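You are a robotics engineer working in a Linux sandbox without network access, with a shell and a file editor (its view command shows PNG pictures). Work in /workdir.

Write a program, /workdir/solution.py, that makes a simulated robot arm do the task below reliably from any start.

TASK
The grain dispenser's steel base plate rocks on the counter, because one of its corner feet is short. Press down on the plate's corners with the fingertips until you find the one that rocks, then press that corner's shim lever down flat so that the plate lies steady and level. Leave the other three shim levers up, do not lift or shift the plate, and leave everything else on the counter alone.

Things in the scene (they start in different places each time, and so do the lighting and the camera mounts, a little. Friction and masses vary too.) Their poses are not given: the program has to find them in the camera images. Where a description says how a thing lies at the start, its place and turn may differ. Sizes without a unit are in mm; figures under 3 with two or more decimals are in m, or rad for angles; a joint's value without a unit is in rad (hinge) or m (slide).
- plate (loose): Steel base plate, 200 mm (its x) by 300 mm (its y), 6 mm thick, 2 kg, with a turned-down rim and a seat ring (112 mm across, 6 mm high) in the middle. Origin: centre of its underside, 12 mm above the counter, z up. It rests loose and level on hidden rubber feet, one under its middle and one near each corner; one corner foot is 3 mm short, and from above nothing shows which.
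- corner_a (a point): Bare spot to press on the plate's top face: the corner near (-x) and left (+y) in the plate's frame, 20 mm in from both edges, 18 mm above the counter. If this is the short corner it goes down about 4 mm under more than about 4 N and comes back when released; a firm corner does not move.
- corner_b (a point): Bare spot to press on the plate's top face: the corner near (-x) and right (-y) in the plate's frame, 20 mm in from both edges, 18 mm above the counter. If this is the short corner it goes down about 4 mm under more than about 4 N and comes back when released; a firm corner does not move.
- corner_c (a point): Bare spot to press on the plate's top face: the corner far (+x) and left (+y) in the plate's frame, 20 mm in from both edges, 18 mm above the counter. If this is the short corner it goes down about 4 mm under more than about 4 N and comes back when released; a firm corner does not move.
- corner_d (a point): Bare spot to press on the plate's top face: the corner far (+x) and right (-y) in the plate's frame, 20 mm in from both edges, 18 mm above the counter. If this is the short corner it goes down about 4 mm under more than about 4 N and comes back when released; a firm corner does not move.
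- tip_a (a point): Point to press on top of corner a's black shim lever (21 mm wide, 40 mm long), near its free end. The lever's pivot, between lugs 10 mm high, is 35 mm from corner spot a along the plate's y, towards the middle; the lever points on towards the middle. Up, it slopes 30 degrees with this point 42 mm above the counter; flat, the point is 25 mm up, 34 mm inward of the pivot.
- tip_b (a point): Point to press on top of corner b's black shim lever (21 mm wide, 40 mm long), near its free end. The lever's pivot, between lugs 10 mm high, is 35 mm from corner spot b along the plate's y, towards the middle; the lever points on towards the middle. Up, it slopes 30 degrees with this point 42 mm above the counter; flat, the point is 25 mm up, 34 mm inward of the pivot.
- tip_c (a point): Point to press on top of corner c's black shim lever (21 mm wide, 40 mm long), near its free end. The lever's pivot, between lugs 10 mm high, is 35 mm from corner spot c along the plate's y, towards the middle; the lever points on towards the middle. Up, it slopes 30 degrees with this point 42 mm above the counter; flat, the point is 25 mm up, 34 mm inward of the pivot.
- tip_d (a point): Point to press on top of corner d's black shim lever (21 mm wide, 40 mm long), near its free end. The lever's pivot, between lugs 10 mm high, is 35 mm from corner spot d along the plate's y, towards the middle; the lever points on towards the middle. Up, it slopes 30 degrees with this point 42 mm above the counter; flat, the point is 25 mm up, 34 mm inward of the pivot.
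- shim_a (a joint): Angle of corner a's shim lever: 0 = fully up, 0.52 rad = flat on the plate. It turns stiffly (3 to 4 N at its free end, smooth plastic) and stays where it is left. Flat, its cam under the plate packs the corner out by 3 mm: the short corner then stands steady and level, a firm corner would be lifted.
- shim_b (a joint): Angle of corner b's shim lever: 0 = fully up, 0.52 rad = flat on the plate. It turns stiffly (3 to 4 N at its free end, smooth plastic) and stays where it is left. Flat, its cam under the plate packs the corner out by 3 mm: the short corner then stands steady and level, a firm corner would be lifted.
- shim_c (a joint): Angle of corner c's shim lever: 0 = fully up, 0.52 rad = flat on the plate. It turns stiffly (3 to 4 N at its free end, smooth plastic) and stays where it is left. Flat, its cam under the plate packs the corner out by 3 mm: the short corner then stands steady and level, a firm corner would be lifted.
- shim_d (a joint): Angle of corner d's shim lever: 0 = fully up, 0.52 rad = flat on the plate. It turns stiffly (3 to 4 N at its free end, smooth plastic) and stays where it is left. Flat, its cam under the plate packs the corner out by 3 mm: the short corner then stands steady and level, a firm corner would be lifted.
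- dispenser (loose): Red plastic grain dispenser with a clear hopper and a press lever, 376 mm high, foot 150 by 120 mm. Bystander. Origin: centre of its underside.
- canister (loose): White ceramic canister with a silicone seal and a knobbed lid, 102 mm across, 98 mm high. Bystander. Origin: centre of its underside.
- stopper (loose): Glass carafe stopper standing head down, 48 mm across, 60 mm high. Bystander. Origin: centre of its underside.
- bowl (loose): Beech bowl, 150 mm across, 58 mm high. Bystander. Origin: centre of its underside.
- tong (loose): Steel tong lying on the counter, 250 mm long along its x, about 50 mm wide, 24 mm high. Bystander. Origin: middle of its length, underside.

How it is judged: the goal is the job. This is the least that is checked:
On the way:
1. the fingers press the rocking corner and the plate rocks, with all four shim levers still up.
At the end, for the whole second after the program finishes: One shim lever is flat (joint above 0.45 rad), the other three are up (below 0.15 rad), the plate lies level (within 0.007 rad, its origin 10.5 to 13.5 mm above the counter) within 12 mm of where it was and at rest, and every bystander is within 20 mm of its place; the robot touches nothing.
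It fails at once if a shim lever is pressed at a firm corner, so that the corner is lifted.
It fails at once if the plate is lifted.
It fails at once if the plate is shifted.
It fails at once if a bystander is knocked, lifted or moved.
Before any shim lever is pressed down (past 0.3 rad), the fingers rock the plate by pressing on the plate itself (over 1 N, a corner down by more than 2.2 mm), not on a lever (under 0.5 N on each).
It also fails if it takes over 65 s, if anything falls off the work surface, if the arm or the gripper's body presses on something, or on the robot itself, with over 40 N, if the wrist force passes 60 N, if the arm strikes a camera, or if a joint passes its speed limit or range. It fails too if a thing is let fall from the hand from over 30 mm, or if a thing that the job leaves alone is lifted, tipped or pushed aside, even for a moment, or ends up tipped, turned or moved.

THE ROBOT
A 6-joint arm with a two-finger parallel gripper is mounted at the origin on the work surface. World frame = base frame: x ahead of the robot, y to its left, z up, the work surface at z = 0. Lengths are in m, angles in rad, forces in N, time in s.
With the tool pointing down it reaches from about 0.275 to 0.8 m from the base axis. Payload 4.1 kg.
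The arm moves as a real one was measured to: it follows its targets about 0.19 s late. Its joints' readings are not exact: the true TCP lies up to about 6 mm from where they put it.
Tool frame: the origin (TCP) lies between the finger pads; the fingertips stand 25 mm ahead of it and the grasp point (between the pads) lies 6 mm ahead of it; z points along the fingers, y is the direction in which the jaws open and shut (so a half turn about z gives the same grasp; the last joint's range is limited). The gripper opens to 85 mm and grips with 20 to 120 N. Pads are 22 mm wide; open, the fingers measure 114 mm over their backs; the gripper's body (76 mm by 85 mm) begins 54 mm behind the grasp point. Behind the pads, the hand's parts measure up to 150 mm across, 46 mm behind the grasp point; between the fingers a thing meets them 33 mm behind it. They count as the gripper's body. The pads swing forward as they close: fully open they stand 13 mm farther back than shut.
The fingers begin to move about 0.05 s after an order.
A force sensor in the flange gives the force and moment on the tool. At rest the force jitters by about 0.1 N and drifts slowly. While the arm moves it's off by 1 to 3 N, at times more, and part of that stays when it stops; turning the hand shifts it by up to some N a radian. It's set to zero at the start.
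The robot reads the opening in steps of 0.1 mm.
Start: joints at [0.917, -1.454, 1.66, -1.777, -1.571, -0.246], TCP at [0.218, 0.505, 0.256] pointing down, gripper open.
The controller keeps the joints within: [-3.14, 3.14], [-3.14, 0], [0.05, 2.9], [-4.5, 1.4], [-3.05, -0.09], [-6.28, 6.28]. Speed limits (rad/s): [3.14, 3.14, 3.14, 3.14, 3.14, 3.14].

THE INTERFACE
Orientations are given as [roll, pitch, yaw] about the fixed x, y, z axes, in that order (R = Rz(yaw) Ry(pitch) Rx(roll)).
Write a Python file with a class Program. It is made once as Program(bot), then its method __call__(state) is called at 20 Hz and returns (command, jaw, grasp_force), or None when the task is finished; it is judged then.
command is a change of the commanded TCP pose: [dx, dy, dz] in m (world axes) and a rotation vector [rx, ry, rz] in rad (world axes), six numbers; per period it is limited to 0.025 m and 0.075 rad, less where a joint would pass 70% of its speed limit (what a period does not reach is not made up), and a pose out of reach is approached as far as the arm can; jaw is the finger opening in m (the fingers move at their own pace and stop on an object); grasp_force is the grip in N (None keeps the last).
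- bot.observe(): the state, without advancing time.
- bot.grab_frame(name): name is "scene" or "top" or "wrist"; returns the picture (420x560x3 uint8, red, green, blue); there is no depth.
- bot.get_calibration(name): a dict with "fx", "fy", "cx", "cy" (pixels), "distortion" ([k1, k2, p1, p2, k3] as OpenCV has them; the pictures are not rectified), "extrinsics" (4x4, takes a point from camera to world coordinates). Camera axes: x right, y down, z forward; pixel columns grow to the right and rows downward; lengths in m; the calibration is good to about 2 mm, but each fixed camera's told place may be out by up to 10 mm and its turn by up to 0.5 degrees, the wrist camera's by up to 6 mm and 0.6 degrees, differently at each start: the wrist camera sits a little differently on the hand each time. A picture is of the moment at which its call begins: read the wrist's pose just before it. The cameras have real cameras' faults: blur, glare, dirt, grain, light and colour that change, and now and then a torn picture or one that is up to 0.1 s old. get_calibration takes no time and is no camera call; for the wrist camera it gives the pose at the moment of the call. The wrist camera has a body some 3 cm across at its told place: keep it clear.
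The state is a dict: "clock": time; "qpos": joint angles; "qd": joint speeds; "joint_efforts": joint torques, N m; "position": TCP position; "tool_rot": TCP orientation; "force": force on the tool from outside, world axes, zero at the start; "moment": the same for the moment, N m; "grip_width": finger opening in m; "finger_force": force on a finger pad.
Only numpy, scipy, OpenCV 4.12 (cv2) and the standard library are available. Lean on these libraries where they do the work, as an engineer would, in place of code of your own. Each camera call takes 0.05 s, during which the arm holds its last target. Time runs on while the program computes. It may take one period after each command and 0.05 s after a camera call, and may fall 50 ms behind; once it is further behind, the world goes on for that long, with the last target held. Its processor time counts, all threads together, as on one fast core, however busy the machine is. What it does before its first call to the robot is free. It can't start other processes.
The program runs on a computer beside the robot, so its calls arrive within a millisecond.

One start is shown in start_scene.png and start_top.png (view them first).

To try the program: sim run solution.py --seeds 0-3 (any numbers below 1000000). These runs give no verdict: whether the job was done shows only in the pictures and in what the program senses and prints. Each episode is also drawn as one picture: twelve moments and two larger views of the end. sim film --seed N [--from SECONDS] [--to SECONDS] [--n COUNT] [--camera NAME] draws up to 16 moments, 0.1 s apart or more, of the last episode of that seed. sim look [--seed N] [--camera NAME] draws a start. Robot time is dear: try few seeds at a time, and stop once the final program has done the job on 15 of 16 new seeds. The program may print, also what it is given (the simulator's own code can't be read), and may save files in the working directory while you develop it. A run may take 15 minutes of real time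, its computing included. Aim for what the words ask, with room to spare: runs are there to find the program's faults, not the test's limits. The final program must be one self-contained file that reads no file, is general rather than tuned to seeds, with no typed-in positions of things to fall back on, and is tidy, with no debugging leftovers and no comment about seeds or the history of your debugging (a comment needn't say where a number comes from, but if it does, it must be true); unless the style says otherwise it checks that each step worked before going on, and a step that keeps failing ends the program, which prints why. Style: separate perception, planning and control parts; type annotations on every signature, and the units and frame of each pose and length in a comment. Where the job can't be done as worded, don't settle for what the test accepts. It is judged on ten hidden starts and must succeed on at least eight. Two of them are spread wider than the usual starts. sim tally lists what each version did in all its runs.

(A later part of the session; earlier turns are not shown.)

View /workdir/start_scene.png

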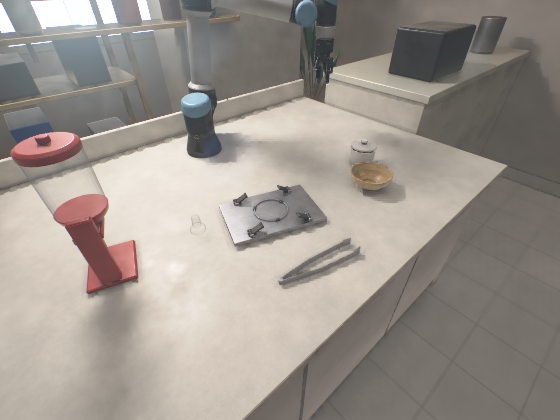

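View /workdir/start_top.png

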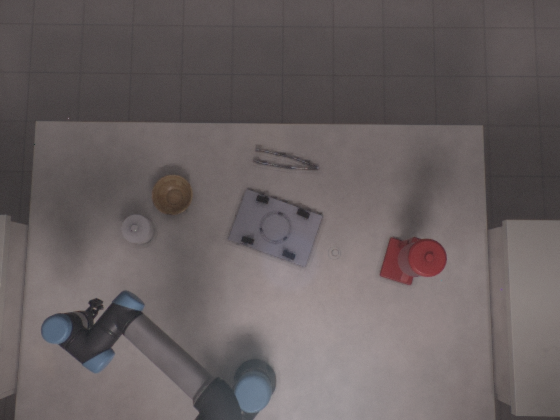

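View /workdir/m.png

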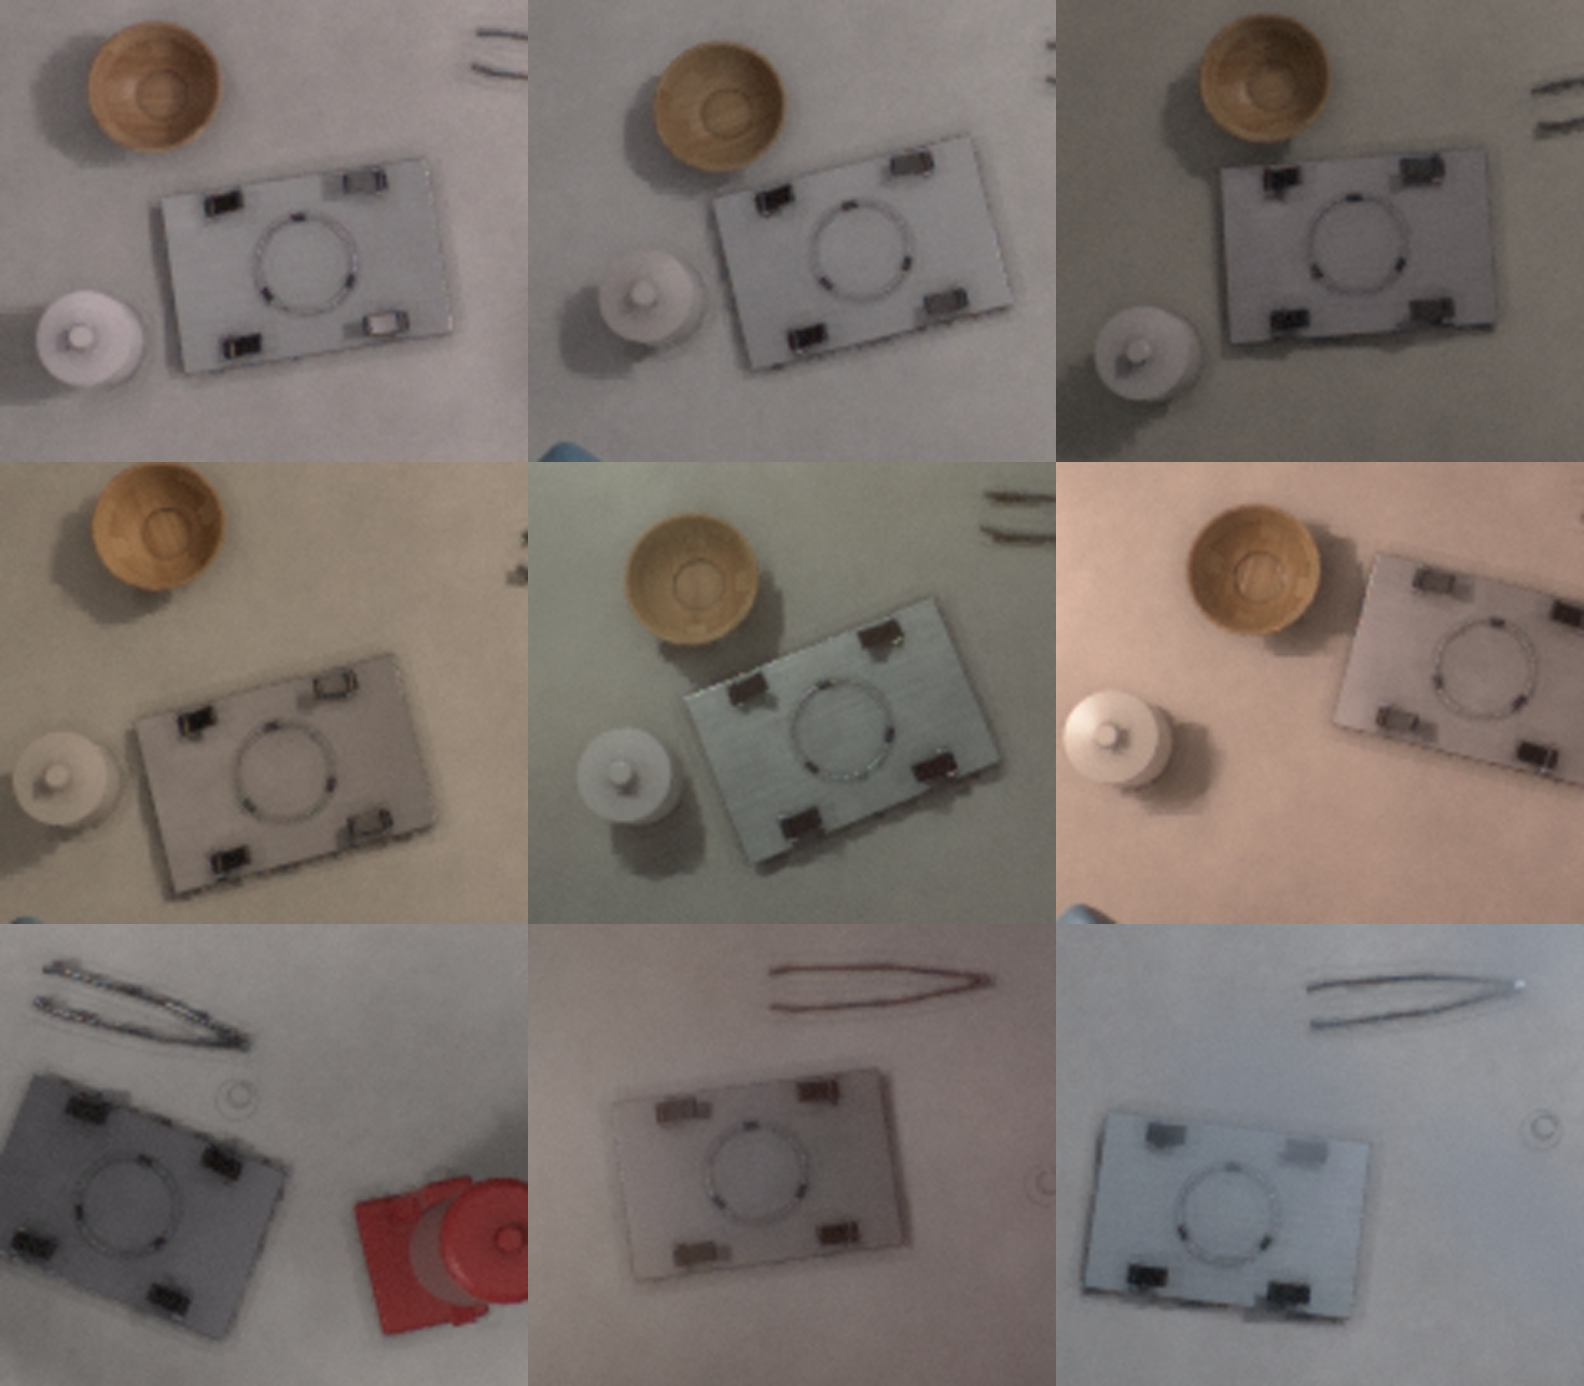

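```bash
cd /workdir; cat > per.py <<'E'
from __future__ import annotations
from dataclasses import dataclass
import cv2, numpy as np
cv2.setNumThreads(1)
PLATE_HALF=np.array([.1,.15]); PLATE_TOP=.018
def rot2(a): return np.array([[np.cos(a),-np.sin(a)],[np.sin(a),np.cos(a)]])
def project(cal,pts):
    T=np.linalg.inv(cal['extrinsics']); p=pts@T[:3,:3].T+T[:3,3]
    K=np.array([[cal['fx'],0,cal['cx']],[0,cal['fy'],cal['cy']],[0,0,1]])
    return cv2.projectPoints(p.reshape(-1,3),np.zeros(3),np.zeros(3),K,np.asarray(cal['distortion']))[0].reshape(pts.shape[:-1]+(2,))
def rectify(img,cal,low,size,step,z=PLATE_TOP):
    K=np.array([[cal['fx'],0,cal['cx']],[0,cal['fy'],cal['cy']],[0,0,1]])
    T=np.linalg.inv(cal['extrinsics'])
    H=T[:3]@np.array([[step,0,low[0]],[0,step,low[1]],[0,0,z],[0,0,1]])
    mx,my=cv2.initUndistortRectifyMap(K,np.asarray(cal['distortion']),np.linalg.inv(H),np.eye(3),size,cv2.CV_32FC1)
    return cv2.remap(img,mx,my,cv2.INTER_LINEAR,borderMode=cv2.BORDER_REPLICATE),mx,my
def field(plan,sig,soft):
    L=cv2.GaussianBlur(np.log(plan.astype(np.float32).mean(2)+8),(0,0),sig)
    gx=cv2.Sobel(L,-1,1,0,scale=1/8);gy=cv2.Sobel(L,-1,0,1,scale=1/8)
    n=gx*gx+gy*gy+soft**2
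    return np.dstack([(gx*gx-gy*gy)/n,2*gx*gy/n])
def rect(c,h,step):
    P=[];N=[]
    for ax in(0,1):
        t=np.arange(-h[1-ax]+step/2,h[1-ax],step)
        for s in(-1,1):
            p=np.zeros((len(t),2));p[:,ax]=s*h[ax];p[:,1-ax]=t;P.append(p+c);N.append(np.full(len(t),ax*np.pi/2))
    return np.vstack(P),np.concatenate(N)
def model(step):
    parts=[rect(np.zeros(2),PLATE_HALF,step)]
    for r in(.05,.056):
        a=np.arange(0,2*np.pi,step/r);parts.append((r*np.c_[np.cos(a),np.sin(a)],a))
    for sx in(-1,1):
        for sy in(-1,1): parts.append(rect(np.array([sx*.08,sy*.08]),np.array([.0105,.02]),step))
    return np.vstack([p for p,_ in parts]),np.concatenate([n for _,n in parts])
def match(F,low,step,yaws):
    P,N=model(step/2); r=int(.185/step); best=[]
    for y in yaws:
        ij=np.rint(P@rot2(y).T/step).astype(int)+r
        T=np.zeros((2*r+1,2*r+1,2),np.float32)
        np.add.at(T,(ij[:,1],ij[:,0]),np.c_[np.cos(2*(N+y)),np.sin(2*(N+y))]/len(P))
        S=cv2.matchTemplate(F,T,cv2.TM_CCORR)
        _,v,_,loc=cv2.minMaxLoc(S); best.append((v,low+(np.array(loc)+r)*step,y))
    return best
E
cat > t2.py <<'E'
from per import *
import pickle,glob,time
cal=pickle.load(open(sorted(glob.glob('data/p*'))[0],'rb'))[0][2]
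out=[]
for s in range(10,58):
    img=cv2.imread(f'tops/{s}.png'); t=time.time()
    low=np.array([.1,-.65]);step=.004
    plan,_,_=rectify(img,cal,low,(225,325),step)
    b=match(field(plan,.8,.015),low,step,np.radians(np.arange(-90,90,2.5)))
    v,c,y=max(b,key=lambda t:t[0])
    o=max([q[0] for q in b if np.linalg.norm(q[1]-c)>.03])
    print(s,round(v,2),round(o,2),c.round(3),round(np.degrees(y)),round(time.time()-t,2))
    P,_=model(.008)
    for p in (P@rot2(y).T+c-low)/step: plan[int(round(p[1])),int(round(p[0]))]=(0,255,0)
    i,j=((c-low)/step).astype(int); out.append(cv2.resize(plan[j-50:j+50,i-50:i+50],None,fx=2,fy=2))
cv2.imwrite('m.png',np.vstack([np.hstack(out[i:i+8]) for i in range(0,48,8)]))
E
python3 t2.py
```

View /workdir/m.png

```text
10 0.54 0.22 [ 0.624 -0.122] -25 0.33
11 0.54 0.27 [ 0.572 -0.074] -25 0.33
12 0.53 0.33 [0.552 0.15 ] 10 0.34
13 0.53 0.25 [ 0.624 -0.018] -12 0.32
14 0.56 0.26 [ 0.56  -0.034] 12 0.32
15 0.59 0.27 [0.564 0.126] 15 0.34
16 0.56 0.29 [0.552 0.022] 25 0.31
17 0.52 0.26 [ 0.596 -0.086] -25 0.34
18 0.53 0.28 [ 0.544 -0.042] 0 0.34
19 0.55 0.28 [ 0.6   -0.018] -12 0.33
20 0.55 0.32 [ 0.568 -0.11 ] -30 0.31
21 0.55 0.26 [0.596 0.098] 0 0.31
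22 0.45 0.26 [ 0.588 -0.078] 5 0.31
23 0.54 0.3 [0.612 0.022] 2 0.31
24 0.55 0.27 [ 0.512 -0.014] -2 0.34
25 0.55 0.29 [ 0.616 -0.006] -10 0.32
26 0.6 0.26 [ 0.604 -0.058] -5 0.35
27 0.58 0.28 [0.588 0.042] 18 0.34
28 0.56 0.31 [0.568 0.162] 5 0.33
29 0.52 0.23 [ 0.536 -0.07 ] -10 0.34
30 0.55 0.25 [ 0.532 -0.118] 0 0.34
31 0.55 0.29 [ 0.556 -0.046] 0 0.33
32 0.52 0.22 [ 0.568 -0.01 ] 7 0.35
33 0.47 0.32 [ 0.568 -0.074] -5 0.33
34 0.6 0.33 [0.504 0.174] 15 0.34
35 0.56 0.27 [0.504 0.058] 7 0.35
36 0.54 0.25 [0.616 0.098] 15 0.37
37 0.55 0.26 [ 0.616 -0.09 ] -7 0.32
38 0.54 0.25 [ 0.656 -0.05 ] -5 0.29
39 0.47 0.27 [0.52  0.038] -5 0.31
40 0.58 0.24 [ 0.588 -0.002] 7 0.3
41 0.52 0.3 [0.6   0.102] 0 0.3
42 0.56 0.3 [0.584 0.01 ] -10 0.3
43 0.49 0.27 [ 0.54  -0.162] -20 0.32
44 0.57 0.25 [0.592 0.034] 15 0.32
45 0.5 0.25 [0.528 0.05 ] 22 0.31
46 0.53 0.3 [ 0.652 -0.006] -2 0.31
47 0.59 0.32 [0.548 0.146] 22 0.3
48 0.56 0.25 [0.62  0.018] -12 0.29
49 0.59 0.25 [ 0.544 -0.098] 0 0.31
50 0.54 0.24 [0.576 0.002] 25 0.31
51 0.57 0.23 [ 0.572 -0.086] 5 0.31
52 0.53 0.23 [ 0.56 -0.03] -5 0.3
53 0.51 0.3 [ 0.548 -0.034] 12 0.32
54 0.45 0.31 [ 0.624 -0.098] -5 0.31
55 0.52 0.27 [ 0.604 -0.022] -35 0.31
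56 0.53 0.22 [ 0.56  -0.018] 25 0.31
57 0.51 0.3 [ 0.52  -0.102] -2 0.31
```

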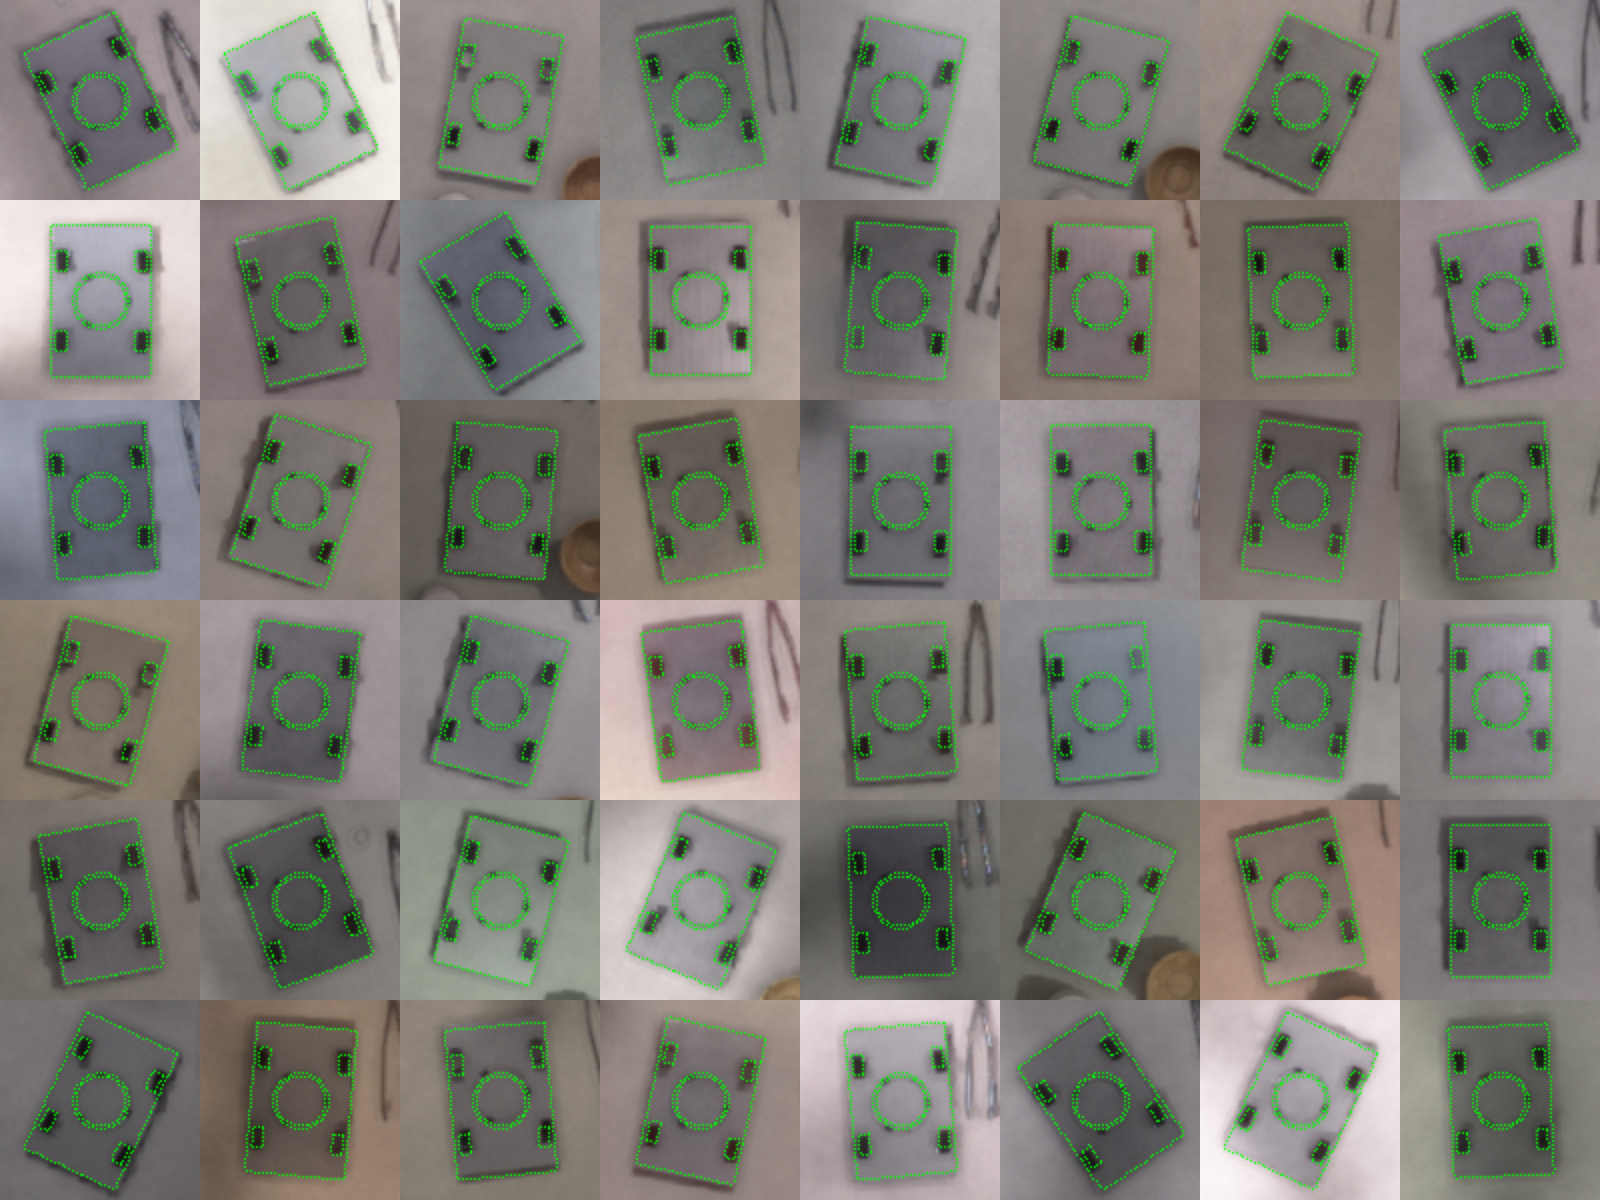

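```bash
cd /workdir; cat per.py > probe2.py; cat >> probe2.py <<'E'
import pickle,os,time
from scipy.spatial.transform import Rotation as Rot
class Program:
    def __init__(s,bot):
        s.bot=bot; s.g=s.run(); s.rec=[]; s.log=[]; s.jaw=.085; s.tag=''
    def __call__(s,st):
        s.st=st; r=next(s.g,None); s.log.append((s.tag,st['clock'],s.p.copy(),st['position'],st['force'],st['moment']))
        return r
    def snap(s,n):
        st=s.bot.observe(); c=s.bot.get_calibration(n); im=[s.bot.grab_frame(n) for _ in range(3)]
        s.rec.append((n,st,c,im)); return np.median(im,0).astype(np.uint8),c
    def step(s,d,r=0):
        s.p=s.p+d; s.yaw+=r
        return np.r_[d,0,0,r],s.jaw,None
    def move(s,p,yaw,settle=10):
        d=p-s.p; r=yaw-s.yaw
        n=int(max(np.linalg.norm(d)/.016,abs(r)/.07,4)*1.57)+1
        for k in np.diff(.5-.5*np.cos(np.linspace(0,np.pi,n+1))): yield s.step(d*k,r*k)
        for i in range(settle): yield s.step(np.zeros(3))
    def run(s):
        s.p=np.array(s.st['position']); s.yaw=s.st['tool_rot'][2]
        img,cal=s.snap('top')
        low=np.array([.1,-.65]);step=.004
        plan,_,_=rectify(img,cal,low,(225,325),step)
        v,c,y=max(match(field(plan,.8,.015),low,step,np.radians(np.arange(-90,90,2.5))),key=lambda t:t[0])
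        est=[]
        for yaw in(y+np.pi,y):
            yield from s.move(np.r_[c-rot2(yaw)@[.025,0],.28],yaw)
            img,cal=s.snap('wrist')
            low=c-.24;plan,_,_=rectify(img,cal,low,(240,240),.002)
            e=max(match(field(plan,.8,.015),low,.002,y+np.radians(np.arange(-4,4,.5))),key=lambda t:t[0]);est.append(e);print(s.st['clock'],e)
        top=(c,y)
        c=(est[0][1]+est[1][1])/2;y=(est[0][2]+est[1][2])/2
        s.jaw=0
        for k,(sx,sy) in enumerate(PRESS):
            xy=c+rot2(y)@[sx*.08,sy*.13];yaw=y-sy*np.pi/2
            yield from s.move(np.r_[xy,.10],yaw,0)
            yield from s.move(np.r_[xy,.053],yaw)
            s.snap('wrist')
            s.tag=f'c{k}';f0=s.st['force'][2]
            while s.st['force'][2]-f0<8 and s.p[2]>.025: yield s.step(np.array([0,0,-.0002]))
            for i in range(12): yield s.step(np.zeros(3))
            s.snap('wrist'); s.tag=''
            yield from s.move(np.r_[xy,.10],yaw,0)
        pickle.dump((s.rec,s.log,top),open(f'data/s{top[0][0]*1000:.0f}_{top[0][1]*1000:.0f}.pkl','wb'))
PRESS=[(-1,1),(1,1),(1,-1),(-1,-1)]
E
sim run probe2.py --seeds 15,32; sed 's/^PRESS=.*/PRESS=[]/' probe2.py > probe3.py; sim run probe3.py --seeds 12,22,39,46,54,28; ls data
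```

```text
seed 15: ran (37.41 s, 0.36 s of it while the program computed)
  peaks (forces smoothed over 0.04 s; joint_speed as a share of its limit): {'wrist_N': 24.71, 'joint_speed': 0.61}
  printed:
    3.5583 (0.6293109655380249, array([0.542, 0.144]), np.float64(0.2617993877991494))
    7.7583 (0.6816396713256836, array([0.536, 0.154]), np.float64(0.27052603405912107))
seed 32: ran (37.67 s, 0.27 s of it while the program computed)
  peaks (forces smoothed over 0.04 s; joint_speed as a share of its limit): {'wrist_N': 27.28, 'joint_speed': 0.56}
  printed:
    3.8667 (0.6697099804878235, array([ 0.536, -0.014]), np.float64(0.12217304763960307))
    8.0667 (0.6848405003547668, array([ 0.54, -0.01]), np.float64(0.12217304763960307))
seed 15 drawn, picture: /workdir/pics/film_4_15.png
seed 32 drawn, picture: /workdir/pics/film_4_32.png
2 run
seed 12: ran (9.04 s, 0.29 s of it while the program computed)
  peaks (forces smoothed over 0.04 s; joint_speed as a share of its limit): {'wrist_N': 0.49, 'joint_speed': 0.62}
  printed:
    3.3917 (0.6059251427650452, array([0.536, 0.156]), np.float64(0.17453292519943295))
    7.5917 (0.6438858509063721, array([0.538, 0.158]), np.float64(0.17453292519943295))
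seed 22: ran (9.98 s, 0.28 s of it while the program computed)
  peaks (forces smoothed over 0.04 s; joint_speed as a share of its limit): {'wrist_N': 0.36, 'joint_speed': 0.5}
  printed:
    4.3333 (0.6765186190605164, array([ 0.568, -0.054]), np.float64(0.04363323129985824))
    8.5333 (0.6643886566162109, array([ 0.57 , -0.056]), np.float64(0.05235987755982988))
seed 39: ran (9.43 s, 0.28 s of it while the program computed)
  peaks (forces smoothed over 0.04 s; joint_speed as a share of its limit): {'wrist_N': 0.43, 'joint_speed': 0.53}
  printed:
    3.7833 (0.67866051197052, array([0.504, 0.056]), np.float64(-0.12217304763960306))
    7.9833 (0.6710549592971802, array([0.508, 0.048]), np.float64(-0.11344640137963141))
seed 46: ran (9.88 s, 0.28 s of it while the program computed)
  peaks (forces smoothed over 0.04 s; joint_speed as a share of its limit): {'wrist_N': 0.38, 'joint_speed': 0.47}
  printed:
    4.2333 (0.6406302452087402, array([0.612, 0.004]), np.float64(-0.07853981633974483))
    8.4333 (0.6482875943183899, array([0.624, 0.004]), np.float64(-0.06981317007977318))
seed 54: ran (10.18 s, 0.28 s of it while the program computed)
  peaks (forces smoothed over 0.04 s; joint_speed as a share of its limit): {'wrist_N': 0.35, 'joint_speed': 0.46}
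  printed:
    4.5333 (0.6323965787887573, array([ 0.596, -0.086]), np.float64(-0.08726646259971647))
    8.7333 (0.635003924369812, array([ 0.604, -0.076]), np.float64(-0.07853981633974483))
seed 28: ran (8.96 s, 0.26 s of it while the program computed)
  peaks (forces smoothed over 0.04 s; joint_speed as a share of its limit): {'wrist_N': 0.5, 'joint_speed': 0.6}
  printed:
    3.3083 (0.6044173240661621, array([0.564, 0.186]), np.float64(0.09599310885968812))
    7.5083 (0.6404774785041809, array([0.576, 0.19 ]), np.float64(0.09599310885968812))
seed 12 drawn, picture: /workdir/pics/film_10_12.png
seed 22 drawn, picture: /workdir/pics/film_10_22.png
seed 28 drawn, picture: /workdir/pics/film_10_28.png
seed 39 drawn, picture: /workdir/pics/film_10_39.png
seed 46 drawn, picture: /workdir/pics/film_10_46.png
seed 54 drawn, picture: /workdir/pics/film_10_54.png
6 run
p0_1260.pkl
p1_1259.pkl
s516_30.pkl
s540_14.pkl
s540_154.pkl
s548_158.pkl
s568_194.pkl
s576_-66.pkl
s612_-94.pkl
s624_-6.pkl
```

```bash
cd /workdir; cat > t3.py <<'E'
from per import *
import pickle,glob
out=[];W=[]
for f in sorted(glob.glob('data/s*')):
    rec,log,(c,y)=pickle.load(open(f,'rb'))
    for r in rec[1:3]:
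        img=np.median(r[3],0).astype(np.uint8)
        out.append(rectify(img,r[2],c-.2,(400,400),.001)[0][...,::-1])
    if len(rec)>3:
        W.append(np.hstack([cv2.resize(r[3][0][...,::-1],None,fx=.75,fy=.75) for r in rec[4::2]]))
        for k in range(4):
            L=[l for l in log if l[0]==f'c{k}'];f0=L[0][4]
            print(f,k,len(L))
            i0=next(i for i,l in enumerate(L) if l[4][2]-f0[2]>.7)
            print(' pre',np.ptp([l[4][2] for l in L[:i0-1]]).round(2))
            print(' | '.join(f'{l[2][2]*1e3:.1f} {l[3][2]*1e3:.2f} {l[4][2]-f0[2]:.1f}' for l in L[i0-2:-3]), (L[-1][4]-f0).round(1))
cv2.imwrite('m.png',np.vstack([np.hstack(out[i:i+4]) for i in range(0,16,4)]))
cv2.imwrite('m1.png',np.vstack(W))
E
python3 t3.py
```

View /workdir/m.png

View /workdir/m1.png

View /workdir/pics/film_4_15.png

```text
data/s540_14.pkl 0 71
 pre 0.95
41.6 42.54 -0.2 | 41.4 42.34 -0.2 | 41.2 42.13 2.1 | 41.2 42.05 10.0 | 41.2 41.99 14.9 | 41.2 41.95 18.5 | 41.2 41.93 21.0 | 41.2 41.91 22.3 | 41.2 41.90 23.1 | 41.2 41.89 23.7 | 41.2 41.89 24.3 | 41.2 41.89 24.1 [-12.9   0.4  24.2]
data/s540_14.pkl 1 72
 pre 1.19
41.6 42.54 -0.3 | 41.4 42.34 -0.6 | 41.2 42.16 3.0 | 41.0 42.12 6.0 | 41.0 42.07 8.8 | 41.0 42.03 11.7 | 41.0 41.99 14.0 | 41.0 41.97 15.5 | 41.0 41.97 16.0 | 41.0 41.95 16.5 | 41.0 41.95 16.7 | 41.0 41.96 16.8 | 41.0 41.95 16.8 [-10.3  -1.1  17.1]
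data/s540_14.pkl 2 72
 pre 0.55
50.2 51.14 0.1 | 50.0 50.94 0.5 | 49.8 50.73 0.8 | 49.6 50.54 0.4 | 49.4 50.34 0.4 | 49.2 50.13 0.2 | 49.0 49.93 0.2 | 48.8 49.74 0.3 | 48.6 49.54 0.4 | 48.4 49.34 0.8 | 48.2 49.14 0.8 | 48.0 48.94 0.4 | 47.8 48.73 0.5 | 47.6 48.54 0.5 | 47.4 48.34 0.4 | 47.2 48.14 0.3 | 47.0 47.93 0.1 | 46.8 47.74 -0.0 | 46.6 47.54 0.4 | 46.4 47.33 0.4 | 46.2 47.14 -0.2 | 46.0 46.93 0.6 | 45.8 46.74 0.5 | 45.6 46.54 0.2 | 45.4 46.33 0.0 | 45.2 46.14 0.5 | 45.0 45.93 0.8 | 44.8 45.74 0.5 | 44.6 45.54 0.2 | 44.4 45.33 0.2 | 44.2 45.14 0.5 | 44.0 44.94 0.4 | 43.8 44.73 0.5 | 43.6 44.54 0.3 | 43.4 44.34 0.2 | 43.2 44.13 0.6 | 43.0 43.94 0.2 | 42.8 43.74 0.3 | 42.6 43.54 0.5 | 42.4 43.34 0.4 | 42.2 43.13 0.3 | 42.0 42.94 0.2 | 41.8 42.74 0.1 | 41.6 42.54 -0.1 | 41.4 42.33 0.0 | 41.2 42.17 3.2 | 41.0 42.11 6.1 | 41.0 42.05 8.1 | 41.0 41.99 10.3 | 41.0 41.94 11.8 | 41.0 41.91 13.1 | 41.0 41.88 13.3 | 41.0 41.87 13.7 | 41.0 41.87 14.1 | 41.0 41.86 14.0 | 41.0 41.86 14.1 [-8.   2.2 14.2]
data/s540_14.pkl 3 90
 pre 0.99
41.4 42.34 -0.4 | 41.2 42.14 0.1 | 41.0 41.96 0.8 | 40.8 41.77 0.8 | 40.6 41.58 1.0 | 40.4 41.39 1.4 | 40.2 41.20 1.5 | 40.0 41.00 1.4 | 39.8 40.80 1.7 | 39.6 40.61 2.1 | 39.4 40.41 2.1 | 39.2 40.21 1.7 | 39.0 40.02 1.7 | 38.8 39.82 1.9 | 38.6 39.62 2.0 | 38.4 39.42 2.1 | 38.2 39.22 1.7 | 38.0 39.03 2.0 | 37.8 38.82 2.3 | 37.6 38.65 4.3 | 37.4 38.52 7.6 | 37.4 38.42 11.1 | 37.4 38.33 14.5 | 37.4 38.26 17.4 | 37.4 38.23 19.3 | 37.4 38.20 20.2 | 37.4 38.19 20.9 | 37.4 38.18 21.2 | 37.4 38.18 21.3 | 37.4 38.18 21.7 [-9.3  4.4 21.5]
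data/s540_154.pkl 0 71
 pre 0.53
51.2 52.11 0.3 | 51.0 51.92 0.6 | 50.8 51.72 0.7 | 50.6 51.53 0.4 | 50.4 51.33 0.7 | 50.2 51.13 0.2 | 50.0 50.93 0.0 | 49.8 50.73 0.4 | 49.6 50.53 0.6 | 49.4 50.33 0.3 | 49.2 50.13 0.6 | 49.0 49.93 0.5 | 48.8 49.73 0.2 | 48.6 49.54 0.5 | 48.4 49.33 0.1 | 48.2 49.13 0.3 | 48.0 48.93 0.5 | 47.8 48.74 0.5 | 47.6 48.53 0.4 | 47.4 48.33 0.4 | 47.2 48.14 0.5 | 47.0 47.93 0.3 | 46.8 47.74 0.6 | 46.6 47.53 0.6 | 46.4 47.33 0.7 | 46.2 47.14 0.8 | 46.0 46.93 0.8 | 45.8 46.73 0.6 | 45.6 46.53 0.7 | 45.4 46.33 1.0 | 45.2 46.13 0.6 | 45.0 45.93 0.7 | 44.8 45.73 0.3 | 44.6 45.53 0.3 | 44.4 45.34 0.1 | 44.2 45.13 0.1 | 44.0 44.93 0.2 | 43.8 44.73 0.2 | 43.6 44.54 0.4 | 43.4 44.33 0.7 | 43.2 44.13 0.5 | 43.0 43.94 0.7 | 42.8 43.73 0.7 | 42.6 43.53 0.3 | 42.4 43.33 0.5 | 42.2 43.13 0.1 | 42.0 42.93 0.3 | 41.8 42.73 0.3 | 41.6 42.54 0.0 | 41.4 42.33 -0.1 | 41.2 42.13 2.6 | 41.2 42.06 8.6 | 41.2 42.01 12.8 | 41.2 41.97 16.5 | 41.2 41.95 18.4 | 41.2 41.93 19.6 | 41.2 41.92 20.2 | 41.2 41.92 20.6 | 41.2 41.92 20.7 | 41.2 41.91 21.1 [-10.4  -3.9  20.9]
data/s540_154.pkl 1 72
 pre 1.22
41.6 42.53 0.3 | 41.4 42.33 -0.0 | 41.2 42.19 3.9 | 41.0 42.14 6.6 | 41.0 42.10 9.3 | 41.0 42.06 11.4 | 41.0 42.02 13.1 | 41.0 42.00 14.7 | 41.0 42.00 15.5 | 41.0 41.99 15.5 | 41.0 41.99 15.6 | 41.0 41.98 16.2 | 41.0 41.98 15.9 [-8.8 -3.2 16. ]
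data/s540_154.pkl 2 72
 pre 0.81
41.6 42.54 -0.1 | 41.4 42.33 0.3 | 41.2 42.17 2.6 | 41.0 42.11 5.8 | 41.0 42.06 8.2 | 41.0 42.00 10.2 | 41.0 41.95 11.8 | 41.0 41.92 12.6 | 41.0 41.90 13.5 | 41.0 41.88 13.4 | 41.0 41.88 13.9 | 41.0 41.88 13.8 | 41.0 41.88 13.9 [-8.9 -0.  14.2]
data/s540_154.pkl 3 90
 pre 1.28
41.4 42.34 -0.3 | 41.2 42.13 0.2 | 41.0 41.95 0.7 | 40.8 41.77 1.3 | 40.6 41.58 1.5 | 40.4 41.39 1.6 | 40.2 41.20 2.4 | 40.0 41.00 2.3 | 39.8 40.80 2.3 | 39.6 40.60 2.1 | 39.4 40.41 2.4 | 39.2 40.21 2.3 | 39.0 40.01 2.4 | 38.8 39.81 2.4 | 38.6 39.62 2.4 | 38.4 39.42 2.4 | 38.2 39.23 2.0 | 38.0 39.02 2.1 | 37.8 38.83 2.3 | 37.6 38.65 4.3 | 37.4 38.52 7.6 | 37.4 38.42 11.0 | 37.4 38.33 14.4 | 37.4 38.26 17.4 | 37.4 38.23 19.2 | 37.4 38.20 20.4 | 37.4 38.19 20.9 | 37.4 38.19 21.2 | 37.4 38.18 21.5 | 37.4 38.18 21.5 [-11.3   1.6  22. ]
```

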